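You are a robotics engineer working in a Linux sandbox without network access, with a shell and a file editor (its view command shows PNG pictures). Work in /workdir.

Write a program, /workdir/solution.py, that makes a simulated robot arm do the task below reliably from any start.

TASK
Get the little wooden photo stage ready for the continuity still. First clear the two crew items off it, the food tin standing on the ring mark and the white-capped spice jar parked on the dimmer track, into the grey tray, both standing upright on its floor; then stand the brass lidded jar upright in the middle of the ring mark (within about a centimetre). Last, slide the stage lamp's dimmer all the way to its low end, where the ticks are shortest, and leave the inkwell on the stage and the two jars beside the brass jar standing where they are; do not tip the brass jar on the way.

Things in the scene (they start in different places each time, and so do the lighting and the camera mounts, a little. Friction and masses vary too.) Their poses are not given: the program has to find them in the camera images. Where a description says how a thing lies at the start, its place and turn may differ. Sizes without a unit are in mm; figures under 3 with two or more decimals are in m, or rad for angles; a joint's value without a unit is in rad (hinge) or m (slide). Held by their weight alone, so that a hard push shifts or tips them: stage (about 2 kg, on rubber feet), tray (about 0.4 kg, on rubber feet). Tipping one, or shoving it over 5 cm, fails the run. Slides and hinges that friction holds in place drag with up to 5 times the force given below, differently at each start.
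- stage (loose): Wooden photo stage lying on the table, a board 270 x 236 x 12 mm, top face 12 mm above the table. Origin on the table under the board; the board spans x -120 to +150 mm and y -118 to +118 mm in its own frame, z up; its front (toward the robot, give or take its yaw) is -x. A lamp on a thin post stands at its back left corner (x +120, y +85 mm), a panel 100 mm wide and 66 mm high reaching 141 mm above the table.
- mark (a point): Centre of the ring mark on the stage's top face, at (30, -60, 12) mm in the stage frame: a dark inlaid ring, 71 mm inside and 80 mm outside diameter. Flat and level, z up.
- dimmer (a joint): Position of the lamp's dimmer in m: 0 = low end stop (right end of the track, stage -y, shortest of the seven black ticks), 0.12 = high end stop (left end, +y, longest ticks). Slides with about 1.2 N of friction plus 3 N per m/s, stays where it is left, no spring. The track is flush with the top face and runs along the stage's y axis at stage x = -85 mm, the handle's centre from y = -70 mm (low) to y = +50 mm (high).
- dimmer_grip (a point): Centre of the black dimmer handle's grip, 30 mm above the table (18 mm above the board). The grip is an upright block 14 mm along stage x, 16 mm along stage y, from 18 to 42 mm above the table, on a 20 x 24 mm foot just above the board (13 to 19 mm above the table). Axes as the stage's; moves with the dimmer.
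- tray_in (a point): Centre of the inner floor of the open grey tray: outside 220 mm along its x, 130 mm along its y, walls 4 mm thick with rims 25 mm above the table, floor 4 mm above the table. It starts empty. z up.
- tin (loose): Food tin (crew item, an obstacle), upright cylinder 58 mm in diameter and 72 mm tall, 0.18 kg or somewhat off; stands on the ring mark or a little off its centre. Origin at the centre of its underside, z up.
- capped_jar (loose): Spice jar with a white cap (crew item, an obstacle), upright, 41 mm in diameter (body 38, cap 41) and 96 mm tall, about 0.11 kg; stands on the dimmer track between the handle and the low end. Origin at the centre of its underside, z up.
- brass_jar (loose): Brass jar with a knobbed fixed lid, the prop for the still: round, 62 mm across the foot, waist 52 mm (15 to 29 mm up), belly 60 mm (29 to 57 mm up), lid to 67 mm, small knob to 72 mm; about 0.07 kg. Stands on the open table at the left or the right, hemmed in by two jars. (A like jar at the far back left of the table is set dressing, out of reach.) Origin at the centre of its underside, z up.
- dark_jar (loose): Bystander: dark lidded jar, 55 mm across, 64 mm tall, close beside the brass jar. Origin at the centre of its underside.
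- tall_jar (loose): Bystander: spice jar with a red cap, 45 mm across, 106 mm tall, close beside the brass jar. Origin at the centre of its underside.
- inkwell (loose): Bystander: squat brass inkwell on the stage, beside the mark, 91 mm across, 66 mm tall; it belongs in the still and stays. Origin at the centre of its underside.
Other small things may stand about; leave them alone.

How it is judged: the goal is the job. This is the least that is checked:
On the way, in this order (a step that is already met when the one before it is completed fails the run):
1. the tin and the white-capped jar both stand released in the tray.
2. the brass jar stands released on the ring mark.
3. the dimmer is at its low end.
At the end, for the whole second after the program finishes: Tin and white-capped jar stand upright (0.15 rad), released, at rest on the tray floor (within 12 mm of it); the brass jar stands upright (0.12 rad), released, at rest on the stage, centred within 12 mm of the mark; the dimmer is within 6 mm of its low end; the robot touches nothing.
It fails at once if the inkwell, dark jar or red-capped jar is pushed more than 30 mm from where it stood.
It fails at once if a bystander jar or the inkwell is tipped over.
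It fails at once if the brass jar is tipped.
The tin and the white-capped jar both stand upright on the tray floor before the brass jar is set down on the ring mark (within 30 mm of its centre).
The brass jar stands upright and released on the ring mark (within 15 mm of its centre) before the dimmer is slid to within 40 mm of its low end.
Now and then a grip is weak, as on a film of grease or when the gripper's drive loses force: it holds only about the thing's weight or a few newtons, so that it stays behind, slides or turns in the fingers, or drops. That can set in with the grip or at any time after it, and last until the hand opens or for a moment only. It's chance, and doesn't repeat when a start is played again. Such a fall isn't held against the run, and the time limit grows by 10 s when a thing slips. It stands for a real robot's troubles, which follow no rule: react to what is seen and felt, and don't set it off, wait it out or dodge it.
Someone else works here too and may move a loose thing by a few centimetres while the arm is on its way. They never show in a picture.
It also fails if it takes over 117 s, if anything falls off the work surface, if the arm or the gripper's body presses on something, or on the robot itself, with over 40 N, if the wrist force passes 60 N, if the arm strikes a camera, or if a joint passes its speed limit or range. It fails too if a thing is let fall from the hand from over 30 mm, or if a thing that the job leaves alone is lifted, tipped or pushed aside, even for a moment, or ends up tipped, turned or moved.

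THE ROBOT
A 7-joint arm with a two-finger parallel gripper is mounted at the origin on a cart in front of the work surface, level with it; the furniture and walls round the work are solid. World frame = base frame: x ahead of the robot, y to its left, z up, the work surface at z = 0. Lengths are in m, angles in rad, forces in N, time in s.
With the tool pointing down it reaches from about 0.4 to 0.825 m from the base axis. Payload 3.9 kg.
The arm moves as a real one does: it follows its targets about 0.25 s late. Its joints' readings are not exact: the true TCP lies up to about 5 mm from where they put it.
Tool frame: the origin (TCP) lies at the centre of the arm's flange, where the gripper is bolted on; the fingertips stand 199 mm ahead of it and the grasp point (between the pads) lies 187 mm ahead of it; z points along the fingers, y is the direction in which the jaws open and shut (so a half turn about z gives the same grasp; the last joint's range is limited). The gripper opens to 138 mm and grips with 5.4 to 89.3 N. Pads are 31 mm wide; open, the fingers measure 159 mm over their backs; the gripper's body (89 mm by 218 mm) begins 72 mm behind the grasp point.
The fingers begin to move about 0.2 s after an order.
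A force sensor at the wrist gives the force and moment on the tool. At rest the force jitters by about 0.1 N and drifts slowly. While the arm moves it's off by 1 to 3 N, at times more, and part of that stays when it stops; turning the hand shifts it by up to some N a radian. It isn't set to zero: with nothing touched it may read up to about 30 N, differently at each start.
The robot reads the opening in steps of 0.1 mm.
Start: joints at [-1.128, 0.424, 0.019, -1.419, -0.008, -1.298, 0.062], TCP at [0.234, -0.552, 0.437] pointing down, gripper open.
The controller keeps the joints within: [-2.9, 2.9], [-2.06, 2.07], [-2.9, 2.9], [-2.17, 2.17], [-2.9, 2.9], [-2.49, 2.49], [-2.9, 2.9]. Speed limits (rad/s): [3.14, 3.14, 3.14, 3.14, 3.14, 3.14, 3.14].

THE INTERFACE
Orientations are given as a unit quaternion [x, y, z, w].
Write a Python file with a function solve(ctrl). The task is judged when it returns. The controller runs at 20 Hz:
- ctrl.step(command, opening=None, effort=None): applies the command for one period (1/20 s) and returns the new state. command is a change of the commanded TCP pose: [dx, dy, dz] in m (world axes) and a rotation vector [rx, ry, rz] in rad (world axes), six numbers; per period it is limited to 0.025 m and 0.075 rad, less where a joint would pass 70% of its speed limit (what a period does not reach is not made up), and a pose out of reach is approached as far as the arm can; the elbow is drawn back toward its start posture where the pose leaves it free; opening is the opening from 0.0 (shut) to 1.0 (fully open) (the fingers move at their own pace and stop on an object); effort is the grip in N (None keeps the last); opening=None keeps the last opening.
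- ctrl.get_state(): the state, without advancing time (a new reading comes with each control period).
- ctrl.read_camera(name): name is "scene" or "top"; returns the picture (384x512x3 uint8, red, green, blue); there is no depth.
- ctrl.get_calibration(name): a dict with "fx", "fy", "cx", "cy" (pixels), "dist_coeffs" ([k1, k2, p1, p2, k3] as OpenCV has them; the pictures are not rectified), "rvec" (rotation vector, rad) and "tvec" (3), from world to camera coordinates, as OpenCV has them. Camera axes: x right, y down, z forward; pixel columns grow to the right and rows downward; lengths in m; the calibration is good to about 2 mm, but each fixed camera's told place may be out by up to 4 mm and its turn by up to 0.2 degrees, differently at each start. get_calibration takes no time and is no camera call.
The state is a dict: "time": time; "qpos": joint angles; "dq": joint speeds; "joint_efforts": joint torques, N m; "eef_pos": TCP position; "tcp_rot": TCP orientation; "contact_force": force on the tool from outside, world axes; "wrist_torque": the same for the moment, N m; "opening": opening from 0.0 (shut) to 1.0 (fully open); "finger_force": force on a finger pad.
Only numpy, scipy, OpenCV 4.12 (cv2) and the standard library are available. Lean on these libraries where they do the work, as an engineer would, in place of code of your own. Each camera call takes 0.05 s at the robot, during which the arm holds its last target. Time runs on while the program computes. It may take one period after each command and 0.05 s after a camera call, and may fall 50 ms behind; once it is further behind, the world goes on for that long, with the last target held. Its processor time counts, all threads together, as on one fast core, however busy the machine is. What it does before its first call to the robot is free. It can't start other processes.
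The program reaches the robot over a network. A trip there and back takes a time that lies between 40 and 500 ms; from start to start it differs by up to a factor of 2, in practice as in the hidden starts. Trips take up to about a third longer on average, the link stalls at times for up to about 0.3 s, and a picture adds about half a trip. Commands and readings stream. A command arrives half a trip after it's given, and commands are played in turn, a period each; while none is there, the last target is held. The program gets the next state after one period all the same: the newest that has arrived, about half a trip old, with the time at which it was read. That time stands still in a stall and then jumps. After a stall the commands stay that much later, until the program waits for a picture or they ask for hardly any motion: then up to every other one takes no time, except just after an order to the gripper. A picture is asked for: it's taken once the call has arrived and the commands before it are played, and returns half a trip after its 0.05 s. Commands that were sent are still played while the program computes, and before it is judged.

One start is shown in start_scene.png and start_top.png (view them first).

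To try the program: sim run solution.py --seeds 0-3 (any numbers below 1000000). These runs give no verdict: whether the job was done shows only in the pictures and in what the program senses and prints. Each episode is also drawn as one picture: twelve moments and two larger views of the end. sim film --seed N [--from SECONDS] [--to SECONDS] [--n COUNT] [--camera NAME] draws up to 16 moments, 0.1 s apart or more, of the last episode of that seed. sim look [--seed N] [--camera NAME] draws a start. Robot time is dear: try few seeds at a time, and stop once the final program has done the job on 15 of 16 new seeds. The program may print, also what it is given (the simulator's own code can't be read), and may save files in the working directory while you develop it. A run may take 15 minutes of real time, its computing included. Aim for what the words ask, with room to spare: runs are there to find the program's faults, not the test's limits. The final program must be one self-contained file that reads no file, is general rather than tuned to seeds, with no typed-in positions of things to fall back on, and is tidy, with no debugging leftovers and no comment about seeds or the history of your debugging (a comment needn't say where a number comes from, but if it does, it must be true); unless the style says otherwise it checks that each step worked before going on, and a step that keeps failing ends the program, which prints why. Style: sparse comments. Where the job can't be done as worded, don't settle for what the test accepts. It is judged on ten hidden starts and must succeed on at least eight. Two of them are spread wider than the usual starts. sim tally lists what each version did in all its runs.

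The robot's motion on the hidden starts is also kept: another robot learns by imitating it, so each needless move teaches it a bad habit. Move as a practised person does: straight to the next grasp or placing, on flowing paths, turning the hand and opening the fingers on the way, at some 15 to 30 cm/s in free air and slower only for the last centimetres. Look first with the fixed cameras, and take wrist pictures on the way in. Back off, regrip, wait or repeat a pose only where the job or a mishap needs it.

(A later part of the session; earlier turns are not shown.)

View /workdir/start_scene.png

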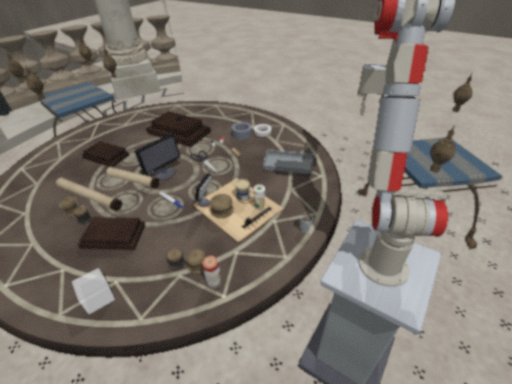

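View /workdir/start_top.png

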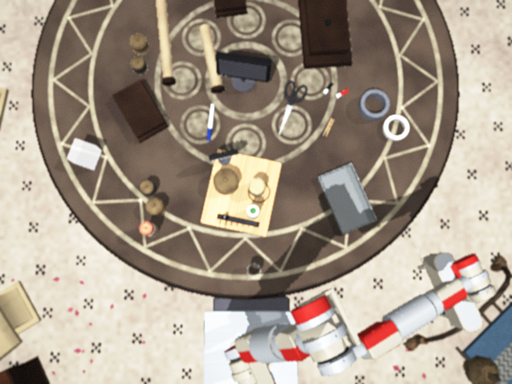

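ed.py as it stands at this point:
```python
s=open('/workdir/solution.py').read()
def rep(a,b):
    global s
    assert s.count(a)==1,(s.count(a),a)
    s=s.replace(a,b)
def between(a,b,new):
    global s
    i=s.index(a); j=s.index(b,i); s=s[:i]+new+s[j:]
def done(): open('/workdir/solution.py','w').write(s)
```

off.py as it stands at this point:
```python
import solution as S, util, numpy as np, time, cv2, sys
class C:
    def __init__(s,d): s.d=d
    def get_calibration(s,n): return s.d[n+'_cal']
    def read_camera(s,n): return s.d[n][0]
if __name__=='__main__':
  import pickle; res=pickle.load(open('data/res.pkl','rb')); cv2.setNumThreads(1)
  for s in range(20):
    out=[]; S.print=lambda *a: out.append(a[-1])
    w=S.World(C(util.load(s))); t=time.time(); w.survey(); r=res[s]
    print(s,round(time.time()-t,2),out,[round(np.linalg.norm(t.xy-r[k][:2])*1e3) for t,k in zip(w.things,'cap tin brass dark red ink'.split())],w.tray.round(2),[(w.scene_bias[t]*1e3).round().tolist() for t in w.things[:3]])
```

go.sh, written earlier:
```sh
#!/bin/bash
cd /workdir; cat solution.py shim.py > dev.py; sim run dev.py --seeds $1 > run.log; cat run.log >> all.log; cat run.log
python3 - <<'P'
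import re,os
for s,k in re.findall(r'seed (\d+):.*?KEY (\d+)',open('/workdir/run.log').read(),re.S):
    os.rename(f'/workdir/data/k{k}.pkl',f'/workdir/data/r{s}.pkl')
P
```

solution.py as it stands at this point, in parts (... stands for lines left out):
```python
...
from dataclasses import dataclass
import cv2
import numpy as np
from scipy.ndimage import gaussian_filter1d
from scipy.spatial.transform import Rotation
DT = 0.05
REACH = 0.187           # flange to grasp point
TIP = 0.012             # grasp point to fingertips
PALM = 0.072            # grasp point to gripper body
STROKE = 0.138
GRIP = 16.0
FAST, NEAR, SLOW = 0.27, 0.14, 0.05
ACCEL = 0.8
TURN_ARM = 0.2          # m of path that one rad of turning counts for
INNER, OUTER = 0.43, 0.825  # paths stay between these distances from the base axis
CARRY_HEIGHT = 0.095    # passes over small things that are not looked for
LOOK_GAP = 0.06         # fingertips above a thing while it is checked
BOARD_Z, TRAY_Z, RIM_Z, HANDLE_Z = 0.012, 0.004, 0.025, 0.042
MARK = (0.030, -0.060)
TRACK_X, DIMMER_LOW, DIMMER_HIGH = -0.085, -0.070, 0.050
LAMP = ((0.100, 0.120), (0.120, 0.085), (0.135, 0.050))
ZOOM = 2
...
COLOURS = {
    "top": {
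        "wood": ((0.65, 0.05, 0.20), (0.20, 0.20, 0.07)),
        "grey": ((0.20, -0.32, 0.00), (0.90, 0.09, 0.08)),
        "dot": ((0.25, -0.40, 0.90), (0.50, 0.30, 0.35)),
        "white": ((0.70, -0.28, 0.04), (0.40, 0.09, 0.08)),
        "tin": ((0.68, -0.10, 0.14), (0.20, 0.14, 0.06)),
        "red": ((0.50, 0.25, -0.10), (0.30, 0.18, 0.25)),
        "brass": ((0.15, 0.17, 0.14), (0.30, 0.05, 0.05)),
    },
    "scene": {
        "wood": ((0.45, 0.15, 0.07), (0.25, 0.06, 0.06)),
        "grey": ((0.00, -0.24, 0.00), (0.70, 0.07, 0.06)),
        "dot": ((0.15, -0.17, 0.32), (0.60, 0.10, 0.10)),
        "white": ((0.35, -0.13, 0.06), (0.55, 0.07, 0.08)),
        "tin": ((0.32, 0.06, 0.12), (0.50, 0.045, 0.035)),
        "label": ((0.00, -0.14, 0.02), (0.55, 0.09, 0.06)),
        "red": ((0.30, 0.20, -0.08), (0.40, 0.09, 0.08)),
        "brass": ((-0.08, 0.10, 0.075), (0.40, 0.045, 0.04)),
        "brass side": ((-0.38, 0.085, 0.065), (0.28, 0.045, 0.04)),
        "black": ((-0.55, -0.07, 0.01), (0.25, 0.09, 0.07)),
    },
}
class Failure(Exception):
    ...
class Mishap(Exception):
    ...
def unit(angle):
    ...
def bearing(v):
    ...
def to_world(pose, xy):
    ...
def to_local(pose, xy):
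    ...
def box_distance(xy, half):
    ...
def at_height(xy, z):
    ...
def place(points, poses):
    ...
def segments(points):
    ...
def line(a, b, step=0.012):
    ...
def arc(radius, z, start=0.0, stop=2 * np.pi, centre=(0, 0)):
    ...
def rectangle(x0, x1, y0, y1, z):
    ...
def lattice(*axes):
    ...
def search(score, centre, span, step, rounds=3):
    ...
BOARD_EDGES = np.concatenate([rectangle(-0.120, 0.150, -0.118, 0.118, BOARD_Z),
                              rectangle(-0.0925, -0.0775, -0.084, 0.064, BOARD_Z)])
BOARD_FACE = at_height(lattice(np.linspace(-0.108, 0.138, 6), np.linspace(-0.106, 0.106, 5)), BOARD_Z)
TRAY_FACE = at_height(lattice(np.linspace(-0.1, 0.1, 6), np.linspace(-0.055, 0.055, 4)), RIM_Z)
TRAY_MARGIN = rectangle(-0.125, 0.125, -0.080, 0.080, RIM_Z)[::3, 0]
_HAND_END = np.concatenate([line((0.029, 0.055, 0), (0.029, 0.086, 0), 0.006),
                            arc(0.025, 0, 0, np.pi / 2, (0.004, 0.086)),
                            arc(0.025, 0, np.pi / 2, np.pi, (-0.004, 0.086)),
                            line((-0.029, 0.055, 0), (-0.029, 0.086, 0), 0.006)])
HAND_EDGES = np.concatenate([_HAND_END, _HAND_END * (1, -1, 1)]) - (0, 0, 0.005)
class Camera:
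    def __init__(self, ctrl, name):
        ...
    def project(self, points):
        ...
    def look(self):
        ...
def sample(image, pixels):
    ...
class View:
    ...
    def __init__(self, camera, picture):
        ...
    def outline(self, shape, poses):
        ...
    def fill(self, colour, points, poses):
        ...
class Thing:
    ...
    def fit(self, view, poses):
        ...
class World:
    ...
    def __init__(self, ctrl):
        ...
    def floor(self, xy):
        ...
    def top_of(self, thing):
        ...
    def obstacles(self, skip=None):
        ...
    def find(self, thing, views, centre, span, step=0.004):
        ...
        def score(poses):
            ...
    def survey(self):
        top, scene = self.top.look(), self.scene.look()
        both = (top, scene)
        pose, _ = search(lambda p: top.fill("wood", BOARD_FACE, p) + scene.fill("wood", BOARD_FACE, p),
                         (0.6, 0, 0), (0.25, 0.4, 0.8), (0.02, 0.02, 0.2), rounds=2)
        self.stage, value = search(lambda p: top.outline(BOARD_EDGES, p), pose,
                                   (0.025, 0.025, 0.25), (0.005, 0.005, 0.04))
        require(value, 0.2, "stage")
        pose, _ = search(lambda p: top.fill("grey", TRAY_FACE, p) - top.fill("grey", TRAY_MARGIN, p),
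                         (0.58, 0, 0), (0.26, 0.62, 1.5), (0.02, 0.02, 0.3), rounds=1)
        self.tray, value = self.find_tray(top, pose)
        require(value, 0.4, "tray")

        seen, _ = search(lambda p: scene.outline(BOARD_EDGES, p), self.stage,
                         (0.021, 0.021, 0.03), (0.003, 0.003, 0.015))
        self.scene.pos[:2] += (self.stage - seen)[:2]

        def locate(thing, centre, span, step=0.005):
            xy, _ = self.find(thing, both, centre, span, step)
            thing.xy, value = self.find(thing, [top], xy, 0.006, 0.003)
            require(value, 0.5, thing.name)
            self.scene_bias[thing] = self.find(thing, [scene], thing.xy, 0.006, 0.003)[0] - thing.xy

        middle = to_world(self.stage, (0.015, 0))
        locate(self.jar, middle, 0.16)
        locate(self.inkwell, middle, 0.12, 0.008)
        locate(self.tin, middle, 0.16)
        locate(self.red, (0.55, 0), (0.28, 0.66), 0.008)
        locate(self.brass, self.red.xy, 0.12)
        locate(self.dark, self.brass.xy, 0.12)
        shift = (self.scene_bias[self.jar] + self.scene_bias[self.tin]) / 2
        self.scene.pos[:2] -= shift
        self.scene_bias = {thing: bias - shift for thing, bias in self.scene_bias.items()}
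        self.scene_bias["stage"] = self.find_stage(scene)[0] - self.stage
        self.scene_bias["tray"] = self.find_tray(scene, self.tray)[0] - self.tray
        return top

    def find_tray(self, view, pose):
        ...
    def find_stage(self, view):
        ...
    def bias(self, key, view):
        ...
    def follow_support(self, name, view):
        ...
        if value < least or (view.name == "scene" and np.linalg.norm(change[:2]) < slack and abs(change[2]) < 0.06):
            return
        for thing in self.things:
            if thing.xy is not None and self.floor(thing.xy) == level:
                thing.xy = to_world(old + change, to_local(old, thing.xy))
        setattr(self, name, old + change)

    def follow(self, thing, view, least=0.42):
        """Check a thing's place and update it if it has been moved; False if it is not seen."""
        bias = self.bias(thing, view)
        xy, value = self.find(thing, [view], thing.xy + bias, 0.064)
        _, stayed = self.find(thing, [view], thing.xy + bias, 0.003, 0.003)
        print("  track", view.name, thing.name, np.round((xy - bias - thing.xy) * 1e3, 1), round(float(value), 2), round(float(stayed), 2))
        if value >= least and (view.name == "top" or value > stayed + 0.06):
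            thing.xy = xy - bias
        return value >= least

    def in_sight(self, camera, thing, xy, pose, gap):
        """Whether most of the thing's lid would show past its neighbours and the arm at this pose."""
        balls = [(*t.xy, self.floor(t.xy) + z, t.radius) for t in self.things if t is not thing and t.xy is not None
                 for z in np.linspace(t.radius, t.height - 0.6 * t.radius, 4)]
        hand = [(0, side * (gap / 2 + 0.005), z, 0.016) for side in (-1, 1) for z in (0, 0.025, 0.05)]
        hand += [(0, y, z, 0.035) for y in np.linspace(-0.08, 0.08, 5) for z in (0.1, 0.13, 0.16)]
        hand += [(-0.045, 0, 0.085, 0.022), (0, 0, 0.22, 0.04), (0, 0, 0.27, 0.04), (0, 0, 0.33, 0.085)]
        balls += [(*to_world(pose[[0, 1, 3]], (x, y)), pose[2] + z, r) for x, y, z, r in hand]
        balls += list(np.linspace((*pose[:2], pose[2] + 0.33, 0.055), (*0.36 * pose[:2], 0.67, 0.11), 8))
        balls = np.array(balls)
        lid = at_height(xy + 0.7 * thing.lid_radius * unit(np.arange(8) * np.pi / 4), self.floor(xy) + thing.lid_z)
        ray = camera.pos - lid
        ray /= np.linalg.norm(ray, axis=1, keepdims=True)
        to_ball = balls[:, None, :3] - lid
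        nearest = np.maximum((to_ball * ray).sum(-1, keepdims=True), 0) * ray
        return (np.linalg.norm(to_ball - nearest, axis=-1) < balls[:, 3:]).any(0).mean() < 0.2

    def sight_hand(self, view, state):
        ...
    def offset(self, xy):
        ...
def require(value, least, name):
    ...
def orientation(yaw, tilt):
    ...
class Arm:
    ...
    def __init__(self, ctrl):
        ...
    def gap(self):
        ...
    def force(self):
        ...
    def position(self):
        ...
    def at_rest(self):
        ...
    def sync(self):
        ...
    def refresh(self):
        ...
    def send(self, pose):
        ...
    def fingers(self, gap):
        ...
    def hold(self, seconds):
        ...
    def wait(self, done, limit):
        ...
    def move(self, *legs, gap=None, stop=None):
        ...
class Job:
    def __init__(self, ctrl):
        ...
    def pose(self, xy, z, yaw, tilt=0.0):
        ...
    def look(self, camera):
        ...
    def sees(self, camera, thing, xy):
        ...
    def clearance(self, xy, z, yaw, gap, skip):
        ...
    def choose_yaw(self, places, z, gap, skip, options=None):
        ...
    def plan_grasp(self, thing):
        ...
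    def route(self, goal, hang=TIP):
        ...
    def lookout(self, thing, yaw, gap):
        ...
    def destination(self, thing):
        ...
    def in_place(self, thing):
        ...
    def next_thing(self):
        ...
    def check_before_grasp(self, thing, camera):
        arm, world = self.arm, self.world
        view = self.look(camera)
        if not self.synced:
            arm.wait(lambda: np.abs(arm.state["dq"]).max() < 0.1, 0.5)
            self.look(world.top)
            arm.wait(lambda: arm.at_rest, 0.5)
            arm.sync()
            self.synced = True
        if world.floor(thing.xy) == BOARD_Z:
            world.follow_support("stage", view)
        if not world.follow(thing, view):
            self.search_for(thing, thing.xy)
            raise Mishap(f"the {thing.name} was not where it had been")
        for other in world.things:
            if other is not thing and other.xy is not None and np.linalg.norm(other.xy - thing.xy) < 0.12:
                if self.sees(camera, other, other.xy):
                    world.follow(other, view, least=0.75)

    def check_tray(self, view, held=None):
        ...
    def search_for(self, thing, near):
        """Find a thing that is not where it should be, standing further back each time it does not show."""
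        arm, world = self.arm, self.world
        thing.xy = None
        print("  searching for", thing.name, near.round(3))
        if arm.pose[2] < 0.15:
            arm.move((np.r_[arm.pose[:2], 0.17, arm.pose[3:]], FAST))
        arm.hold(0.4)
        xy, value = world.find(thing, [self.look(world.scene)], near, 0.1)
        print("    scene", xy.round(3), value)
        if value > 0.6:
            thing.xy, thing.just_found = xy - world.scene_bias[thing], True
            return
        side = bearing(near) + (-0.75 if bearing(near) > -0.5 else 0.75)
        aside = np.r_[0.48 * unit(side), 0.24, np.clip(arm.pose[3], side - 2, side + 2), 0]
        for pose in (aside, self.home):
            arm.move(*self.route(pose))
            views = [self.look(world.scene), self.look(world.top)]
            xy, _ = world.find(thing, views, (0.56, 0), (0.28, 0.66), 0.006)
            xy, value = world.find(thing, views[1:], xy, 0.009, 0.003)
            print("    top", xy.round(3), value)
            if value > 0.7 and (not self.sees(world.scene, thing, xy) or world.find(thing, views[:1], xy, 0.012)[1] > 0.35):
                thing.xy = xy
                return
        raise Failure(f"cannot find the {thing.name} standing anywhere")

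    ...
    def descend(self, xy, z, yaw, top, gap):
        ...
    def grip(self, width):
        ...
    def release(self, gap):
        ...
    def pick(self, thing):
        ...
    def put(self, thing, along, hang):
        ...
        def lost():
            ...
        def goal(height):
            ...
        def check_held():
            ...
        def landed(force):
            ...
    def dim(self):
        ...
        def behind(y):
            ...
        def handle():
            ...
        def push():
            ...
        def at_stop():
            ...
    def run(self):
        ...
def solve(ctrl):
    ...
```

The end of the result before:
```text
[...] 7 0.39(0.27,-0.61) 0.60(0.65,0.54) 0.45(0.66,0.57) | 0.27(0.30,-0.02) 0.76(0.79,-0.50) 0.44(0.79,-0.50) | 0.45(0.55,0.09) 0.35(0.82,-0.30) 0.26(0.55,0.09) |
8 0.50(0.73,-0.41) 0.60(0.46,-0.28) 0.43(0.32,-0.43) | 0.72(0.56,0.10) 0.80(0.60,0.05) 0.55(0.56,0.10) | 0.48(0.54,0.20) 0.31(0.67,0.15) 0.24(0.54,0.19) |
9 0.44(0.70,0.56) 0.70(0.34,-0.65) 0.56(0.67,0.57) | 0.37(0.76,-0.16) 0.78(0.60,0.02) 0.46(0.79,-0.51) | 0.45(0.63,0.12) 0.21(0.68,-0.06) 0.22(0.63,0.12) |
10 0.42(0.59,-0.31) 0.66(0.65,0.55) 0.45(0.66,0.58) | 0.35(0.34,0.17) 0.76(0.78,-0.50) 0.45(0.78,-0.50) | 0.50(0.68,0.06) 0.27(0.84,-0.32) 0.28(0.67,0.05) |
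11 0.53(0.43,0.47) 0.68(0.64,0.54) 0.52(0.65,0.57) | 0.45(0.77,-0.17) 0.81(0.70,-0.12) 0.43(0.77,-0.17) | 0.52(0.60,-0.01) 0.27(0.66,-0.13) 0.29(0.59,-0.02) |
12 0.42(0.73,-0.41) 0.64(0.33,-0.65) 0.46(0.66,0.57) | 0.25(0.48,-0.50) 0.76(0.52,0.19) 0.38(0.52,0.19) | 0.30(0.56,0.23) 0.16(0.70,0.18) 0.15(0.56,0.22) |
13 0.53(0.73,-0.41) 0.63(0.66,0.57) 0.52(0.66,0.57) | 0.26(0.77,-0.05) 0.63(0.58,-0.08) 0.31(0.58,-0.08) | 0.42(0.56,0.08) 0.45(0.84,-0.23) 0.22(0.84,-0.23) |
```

```bash
cd /workdir; python3 - <<'E'
from ed import *
rep('''        locate(self.brass, self.red.xy, 0.12)
        locate(self.dark, self.brass.xy, 0.12)
''','''        pairs = []
        for first, second in ((self.brass, self.dark), (self.dark, self.brass)):
            first.xy, a = self.find(first, [top], self.red.xy, 0.2, 0.005)
            second.xy, b = self.find(second, [top], first.xy, 0.12, 0.005)
            pairs.append((a + b, self.brass.xy, self.dark.xy))
            first.xy = second.xy = None
        _, brass, dark = max(pairs, key=lambda pair: pair[0])
        locate(self.brass, brass, 0)
        locate(self.dark, dark, 0)
''')
between("    def follow(self","    def in_sight",'''    def follow(self, thing, view, sure=0.55):
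        """Check a thing's place and update it if it has been moved; False if it is not seen."""
        bias = self.bias(thing, view)
        xy, value = self.find(thing, [view], thing.xy + bias, 0.064)
        _, stayed = self.find(thing, [view], thing.xy + bias, 0.003, 0.003)
        print("  track", view.name, thing.name, np.round((xy - bias - thing.xy) * 1e3, 1), round(float(value), 2), round(float(stayed), 2))
        if view.name == "scene" and stayed > max(0.42, value - 0.1):
            return True
        if value > sure:
            thing.xy = xy - bias
        return value > sure

''')
rep("least=0.75","sure=0.75")
between("            views = [self.look(world.scene)","        raise Failure(f\"cannot find the {thing.name} standing",'''            scene, top = self.look(world.scene), self.look(world.top)
            for views, sure in (([scene, top], 0.65), ([top], 0.85)):
                xy, value = world.find(thing, views, (0.56, 0), (0.28, 0.66), 0.006)
                print("    views", len(views), xy.round(3), value)
                if value > sure and (scene in views or not self.sees(world.scene, thing, xy)):
                    thing.xy = world.find(thing, [top], xy, 0.006, 0.003)[0]
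                    return
''')
done()
E
python3 off.py | cut -c1-95; ./go.sh 7,9-12 | grep -v "found\|support"
```

```text
0 0.38 [0.39, 0.91, 1.23, 1.38, 1.15, 1.09, 1.04, 1.26] [1, 3, 3, 1, 1, 4] [0.48 0.3  0.36] [[-
1 0.34 [0.42, 0.92, 1.29, 1.36, 1.03, 1.11, 1.19, 1.25] [1, 7, 1, 2, 1, 5] [ 0.54  0.44 -0.15] 
2 0.34 [0.39, 0.82, 1.33, 1.33, 1.22, 1.13, 1.22, 1.3] [1, 1, 1, 1, 1, 6] [ 0.49  0.38 -0.71] [
3 0.32 [0.4, 0.79, 1.26, 1.41, 1.05, 1.02, 1.08, 1.31] [1, 8, 0, 1, 3, 6] [ 0.49  0.39 -0.54] [
4 0.33 [0.42, 0.88, 1.2, 1.43, 1.16, 1.26, 1.18, 1.43] [1, 3, 1, 1, 0, 5] [ 0.46  0.28 -0.52] [
5 0.33 [0.41, 0.88, 1.21, 1.33, 1.05, 1.09, 1.05, 1.4] [1, 1, 1, 1, 1, 7] [ 0.51 -0.48 -0.72] [
6 0.33 [0.39, 0.91, 1.05, 1.24, 1.05, 1.14, 1.09, 1.4] [1, 3, 5, 1, 1, 9] [ 0.54 -0.29 -0.27] [
7 0.33 [0.41, 0.8, 1.32, 1.45, 1.16, 1.13, 1.18, 1.35] [2, 2, 1, 2, 1, 5] [0.6  0.35 0.52] [[-0
8 0.32 [0.4, 0.89, 1.22, 1.41, 1.05, 1.05, 1.06, 1.43] [0, 4, 0, 1, 1, 6] [ 0.55 -0.35 -0.2 ] [
9 0.32 [0.42, 0.84, 1.12, 1.2, 0.96, 0.96, 1.11, 1.36] [0, 2, 3, 1, 2, 9] [ 0.53 -0.33  0.67] [
10 0.32 [0.36, 0.83, 1.15, 1.37, 1.01, 1.2, 1.06, 1.29] [0, 2, 1, 1, 1, 6] [0.59 0.3  0.54] [[-
11 0.32 [0.42, 0.93, 1.22, 1.38, 1.06, 1.08, 1.1, 1.29] [1, 2, 1, 1, 2, 4] [ 0.53 -0.37 -0.59] 
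12 0.32 [0.34, 0.79, 1.2, 1.25, 1.01, 1.05, 1.12, 1.28] [1, 1, 3, 2, 2, 7] [ 0.55  0.38 -0.62] 
13 0.32 [0.33, 0.82, 1.16, 1.3, 1.1, 1.0, 1.2, 1.26] [0, 3, 0, 1, 3, 5] [ 0.57  0.32 -0.79] [[-
14 0.3 [0.39, 0.92, 1.3, 1.4, 1.2, 1.01, 1.12, 1.21] [0, 0, 1, 3, 5, 2] [ 0.56 -0.36  0.35] [[-
15 0.32 [0.39, 0.88, 1.14, 1.33, 1.08, 1.14, 0.99, 1.3] [1, 6, 0, 2, 1, 6] [ 0.47 -0.34 -0.25] 
16 0.33 [0.42, 0.77, 1.29, 1.35, 1.16, 1.04, 1.08, 1.33] [0, 1, 1, 2, 1, 6] [0.48 0.45 0.56] [[
17 0.34 [0.37, 0.8, 1.24, 1.09, 0.91, 1.14, 1.05, 1.19] [2, 2, 2, 0, 2, 6] [ 0.52 -0.3   0.18] 
18 0.34 [0.36, 0.75, 1.24, 1.38, 1.09, 1.06, 1.1, 1.33] [2, 2, 2, 2, 1, 5] [ 0.64 -0.27  0.12] 
19 0.32 [0.39, 0.87, 1.17, 1.28, 1.15, 1.18, 0.98, 1.17] [0, 4, 1, 1, 1, 5] [ 0.49 -0.32  0.07]
seed 7: ran (56.0 s, 0.96 s of it while the program computed)
  peaks (forces smoothed over 0.04 s; joint_speed as a share of its limit): {'wrist_N': 8.68, 'joint_speed': 0.27}
  printed:
    KEY 67722
    1.2   hand [0.7 1.1] 0.37
    1.2   clearance [ 0.021  0.074 -0.558  0.075]
    5.0   hand [-1.1  0.7] 0.33
    5.1   track scene white-capped jar [-0.4 -0. ] 0.58 0.58
    5.1   track scene tin [ 0.  -0.4] 1.09 1.09
    5.1   clearance [ 0.021  0.074 -0.558  0.075]
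    7.2   hand [-2.2  1.6] 0.33
    7.3   gripped 0.0396 16.0
    12.6   put white-capped jar [-0.1 -0.4  1.8] 0.0004 -0.0016 -0.0
    13.3   clearance [ 0.02   0.064 -1.169  0.094]
    17.1   track scene tin [ 0. -4.] 0.79 0.79
    17.1   track scene inkwell [-0.4  0.4] 1.09 1.09
    17.1   clearance [ 0.02   0.064 -1.169  0.094]
    19.1   hand [-2.   1.8] 0.41
    19.1   gripped 0.0572 15.9
    19.1   track top white-capped jar [1.8 0.9] 1.44 1.44
    23.8   put tin [-0.6  0.3  3.2] 0.0004 -0.0015 0.0001
    24.4   clearance [ 0.018  0.043 -1.082  0.095]
    27.9   hand [-1.3 -5.8] 0.39
    27.9   track top brass jar [ 0.  -0.4] 1.18 1.18
    27.9   track top dark jar [0. 0.] 1.36 1.36
    27.9   clearance [ 0.018  0.043 -0.995  0.095]
    30.6   hand [-0.7  2.2] 0.34
    30.7   gripped 0.0558 15.8
    30.7   track top white-capped jar [0. 0.] 1.45 1.45
    30.7   track top tin [ 1.3 -1.8] 1.28 1.28
    35.0   put brass jar [ 0.8 -0.4  1.3] 0.0215 -0.0015 -0.0022
    35.5   dimmer room 0.05349999999999995 0.018500000000000003
    38.4   hand [-3.3 -2.7] 0.27
    38.5   track top white-capped jar [-0.4  0.4] 1.44 1.44
    38.5   track top tin [0. 0.] 1.29 1.29
    38.5   track top brass jar [ 0.9 -2.2] 1.42 1.42
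    38.5   brass off [ 1.3 -2. ]
    43.0   dimmer at -0.0896 False 3.9124591993088558 5.496544349354666 [ 2.32648102  5.15432487 -5.27497722]
    44.0 Trying again: the dimmer's end stop was not felt where it should be
    44.0   dimmer room 0.05478585739463032 0.018500000000000003
    45.9   hand [-0.9  3.8] 0.28
    45.9   track top white-capped jar [ 0.  -0.4] 1.44 1.44
    45.9   track top tin [0. 0.] 1.3 1.3
    45.9   track top brass jar [ 0.9 -0.4] 1.44 1.44
    45.9   brass off [ 2.2 -2.3]
    49.3   dimmer at -0.0683 True 0.7559208685256431 6.602482801464603 [1.89535895 6.41684713 0.76310672]
    50.4 END
    54.1 CHECK white-capped jar [49.  -0.1] 1.44
    54.1 CHECK tin [-44.9  -2.6] 1.3
    54.1 CHECK brass jar [ 1.3 -2.1] 1.44
seed 9: ran (47.5 s, 0.95 s of it while the program computed)
  peaks (forces smoothed over 0.04 s; joint_speed as a share of its limit): {'wrist_N': 7.46, 'joint_speed': 0.22}; upsets: ['tray was moved 22 mm at 9.3 s']
  printed:
    KEY 77083
    1.1   hand [-0.9 -1.1] 0.33
    1.1   clearance [ 0.021  0.074 -0.907  0.075]
    5.0   hand [-4.7  2.4] 0.35
    5.1   track scene white-capped jar [ 0.4 -1.8] 0.94 0.94
    5.1   track scene tin [0.4 0. ] 0.98 0.98
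    5.1   clearance [ 0.021  0.074 -0.907  0.075]
    7.1   hand [-4.2  5.8] 0.3
    7.2   gripped 0.0393 15.7
    12.3   put white-capped jar [-0.3  0.5  1.7] 0.0001 -0.0015 0.0003
    12.8   clearance [ 0.026  0.064 -1.169  0.094]
    16.0   track scene tin [ 5.3 -4. ] 0.82 0.82
    16.0   track scene inkwell [-1.3 -1.3] 0.85 0.85
    16.0   clearance [ 0.026  0.064 -1.169  0.094]
    17.8   hand [-6.9  2.2] 0.34
    17.9   gripped 0.0572 15.9
    17.9   track top white-capped jar [-4.   1.3] 1.14 1.14
    22.5   put tin [0.1 0.6 2.3] 0.0003 -0.0015 0.0006
    23.0   clearance [0.018 0.043 0.576 0.095]
    27.4   track scene brass jar [2.2 0.9] 0.76 0.76
    27.4   track scene dark jar [0.4 0.4] 0.93 0.93
    27.4   track scene red-capped jar [0.4 0.9] 0.81 0.81
    27.4   clearance [0.018 0.043 0.576 0.095]
    29.8   gripped 0.055 19.3
    29.8   track top white-capped jar [0. 0.] 1.18 1.18
    29.8   track top tin [-4.4  2.2] 1.12 1.12
    35.2   put brass jar [-0.4  0.1  2.3] 0.0001 -0.0015 0.0017
    35.8   dimmer room 0.053500000000000006 0.018500000000000003
    38.3   track top white-capped jar [0. 0.] 1.15 1.15
    38.3   track top tin [-0.9  0. ] 0.97 0.97
    38.3   track top brass jar [-8.4 -3.1] 1.35 1.34
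    38.3   brass off [-8.9 -1.4]
    41.3   dimmer at -0.0704 True 3.0668482459138064 5.7709152598570705 [-2.60824904  5.36638642 -0.82268763]
    42.3 END
    45.7 CHECK white-capped jar [-49.3   3.5] 1.19
    45.7 CHECK tin [42.9  4.5] 1.12
    45.7 CHECK brass jar [-7.3 -2.7] 1.35
seed 10: ran (45.84 s, 0.82 s of it while the program computed)
  peaks (forces smoothed over 0.04 s; joint_speed as a share of its limit): {'wrist_N': 8.01, 'joint_speed': 0.31}
  printed:
    KEY 60517
    1.1   hand [ 2.2 -2.9] 0.23
    1.1   clearance [ 0.033  0.074 -1.169  0.075]
    4.8   hand [0.9 1.3] 0.31
    4.8   track scene white-capped jar [0.  0.4] 0.76 0.76
    4.8   track scene tin [-1.3  0.9] 0.94 0.94
    4.8   clearance [ 0.033  0.074 -1.169  0.075]
    6.9   hand [0.9 0.4] 0.32
    7.1   gripped 0.0397 16.0
    11.7   put white-capped jar [-0.   0.1  1.7] 0.0003 -0.0015 -0.0005
    12.2   clearance [ 0.042  0.064 -1.169  0.094]
    15.5   track scene tin [ 2.7 -3.6] 0.99 0.99
    15.5   clearance [ 0.042  0.064 -1.169  0.094]
    17.3   hand [0.9 0.9] 0.35
    17.4   gripped 0.0572 16.0
    17.4   track top white-capped jar [3.1 0. ] 1.31 1.31
    22.3   put tin [-0.6  0.4  4.7] 0.0002 -0.0015 0.001
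    22.8   clearance [0.023 0.043 0.227 0.095]
    27.1   track scene brass jar [ 0.4 -0.9] 0.65 0.65
    27.1   track scene dark jar [-0.4  0. ] 0.75 0.75
    27.1   track scene red-capped jar [-0.9  0.4] 1.1 1.1
    27.1   clearance [0.023 0.043 0.227 0.095]
    29.0   hand [2.2 0.9] 0.36
    29.1   gripped 0.0551 15.9
    29.1   track top white-capped jar [0. 0.] 1.31 1.31
    29.1   track top tin [ 2.7 -1.8] 1.03 1.03
    33.7   put brass jar [0.6 0.5 2.4] 0.0007 -0.0015 0.0008
    34.3   dimmer room 0.053500000000000034 0.018500000000000003
    36.7   track top white-capped jar [0.4 0.4] 1.31 1.31
    36.7   track top tin [0.4 1.3] 1.05 1.05
    36.7   track top brass jar [1.3 2.2] 1.29 1.29
    36.7   brass off [0.8 2.5]
    39.6   dimmer at -0.0702 True 2.3574009160791674 4.993052790341289 [ 1.24334657  4.83590347 -1.7280512 ]
    40.6 END
    44.0 CHECK white-capped jar [50.3 -1.5] 1.31
    44.0 CHECK tin [-42.9  -1.8] 1.03
    44.0 CHECK brass jar [1.6 2.8] 1.27
seed 11: ran (43.18 s, 1.42 s of it while the program computed)
  peaks (forces smoothed over 0.04 s; joint_speed as a share of its limit): {'wrist_N': 11.36, 'joint_speed': 0.29}
  printed:
    KEY 49927
    0.9   hand [8.9 1.8] 0.22
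    0.9   clearance [ 0.02   0.074 -0.646  0.075]
    4.2   hand [6.  2.9] 0.27
    4.2   track scene white-capped jar [ 0.4 -1.3] 0.97 0.97
    4.2   track scene tin [-0.4  0.4] 0.93 0.93
    4.2   clearance [ 0.02   0.074 -0.646  0.075]
    6.3   gripped 0.04 16.0
    10.3   put white-capped jar [0.8 1.  1.5] 0.0004 -0.0015 0.0009
    10.8   clearance [ 0.023  0.064 -1.257  0.094]
    13.2   track scene tin [-0.9  1.3] 0.91 0.91
    13.3   clearance [ 0.023  0.064 -1.257  0.094]
    15.2   gripped 0.0572 16.0
    15.2   track top white-capped jar [-1.3 -2.2] 1.31 1.31
    19.2   put tin [-0.6  0.4  1.7] 0.0005 -0.0015 0.0001
    19.7   clearance [ 0.018  0.043 -1.257  0.095]
    23.9   track scene brass jar [ 2.2 -0.4] 0.66 0.66
    23.9   track scene red-capped jar [-0.9  0. ] 0.92 0.92
    23.9   clearance [ 0.018  0.043 -1.257  0.095]
    25.8   hand [3.3 3.1] 0.37
    25.8   gripped 0.0568 12.5
    25.8   track top white-capped jar [ 0.  -0.4] 1.33 1.33
    25.8   track top tin [-6.7 -1.3] 1.13 1.13
    31.2   put brass jar [-0.4  1.4  3.6] 0.0007 -0.0015 -0.0004
    31.6   dimmer room 0.05349999999999995 0.018500000000000003
    34.4   track top white-capped jar [0. 0.] 1.31 1.31
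    34.4   track top tin [0.  0.4] 1.19 1.19
    34.4   track top brass jar [-8.  -3.1] 1.28 1.28
    34.4   brass off [-6.5 -5.6]
    37.3   dimmer at -0.0699 True 3.2441295459932897 5.906214394807605 [ 1.71287044  5.65715961 -3.24545395]
    38.3 END
    41.5 CHECK white-capped jar [47.4 -3. ] 1.32
    41.5 CHECK tin [-50.   -4.5] 1.16
    41.5 CHECK brass jar [-6.7 -4.7] 1.29
seed 12: stopped at 46.98 s: the force at the wrist passed 60 N (46.98 s, 0.82 s of it while the program computed)
  peaks (forces smoothed over 0.04 s; joint_speed as a share of its limit): {'wrist_N': 60.64, 'joint_speed': 0.43}
  printed:
    KEY 00864
    0.8   hand [ 4.4 -3.1] 0.28
    0.9   clearance [ 0.024  0.074 -1.169  0.075]
    4.8   hand [ 0.  -0.9] 0.33
    4.8   track scene white-capped jar [0.  0.9] 0.92 0.91
    4.8   track scene tin [-2.2  0.4] 1.03 1.03
    4.8   clearance [ 0.024  0.074 -1.169  0.075]
    6.9   gripped 0.0393 16.0
    11.1   put white-capped jar [-0.1  0.3  1.3] 0.0 -0.0015 0.0005
    11.5   clearance [ 0.031  0.064 -1.169  0.094]
    14.3   track scene tin [ 0.  -1.3] 1.02 1.02
    14.3   clearance [ 0.031  0.064 -1.169  0.094]
    16.1   hand [-0.7  0.2] 0.35
    16.2   gripped 0.0572 16.0
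    16.2   track top white-capped jar [4. 0.] 1.35 1.35
    20.5   put tin [-0.8 -1.4  2.5] 0.0004 -0.0015 -0.0005
    20.9   clearance [ 0.021  0.043 -1.867  0.095]
    25.4   track scene brass jar [-1.3  3.1] 0.59 0.59
    25.4   track scene dark jar [-0.9  0. ] 0.65 0.65
    25.4   clearance [ 0.021  0.043 -1.867  0.095]
    27.2   hand [3.3 1.1] 0.3
    27.4   gripped 0.0561 15.8
    27.4   track top white-capped jar [-0.9  0.9] 1.36 1.36
    27.4   track top tin [ 2.7 -1.8] 1.16 1.16
    32.0   put brass jar [-0.  -0.   1.3] 0.014 -0.0015 -0.0019
    32.6   dimmer room 0.053499999999999936 0.018500000000000003
    35.6   track top white-capped jar [0.  0.4] 1.15 1.15
    35.6   track top brass jar [-0.9 -5.3] 1.34 1.34
    35.6   brass off [ 0.3 -5.4]
    40.1   dimmer at -0.0917 False 3.434880111532342 4.234088703353464 [ 0.97562079  4.12038397 -4.50179732]
    41.1 Trying again: the dimmer's end stop was not felt where it should be
    41.1   dimmer room 0.05380842344475312 0.018500000000000003
    43.0   track top white-capped jar [ 0.4 -0.9] 1.3 1.3
    43.0   track top brass jar [ 9.8 48.4] 0.98 0.25
    43.0   brass off [-0.8 44. ]
    43.0 Trying again: the brass jar is not in its place
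    43.0   clearance [0.019 0.055 1.174 0.095]
    45.5   track scene brass jar [-2.7  8.4] 0.95 0.94
    45.5   track scene inkwell [-66.2 -36.4] 0.52 0.17
    45.5   clearance [0.019 0.055 1.174 0.095]
seed 7 drawn, picture: /workdir/pics/film_43_7.png
seed 9 drawn, picture: /workdir/pics/film_43_9.png
seed 10 drawn, picture: /workdir/pics/film_43_10.png
seed 11 drawn, picture: /workdir/pics/film_43_11.png
seed 12 drawn, picture: /workdir/pics/film_43_12.png
5 run
```

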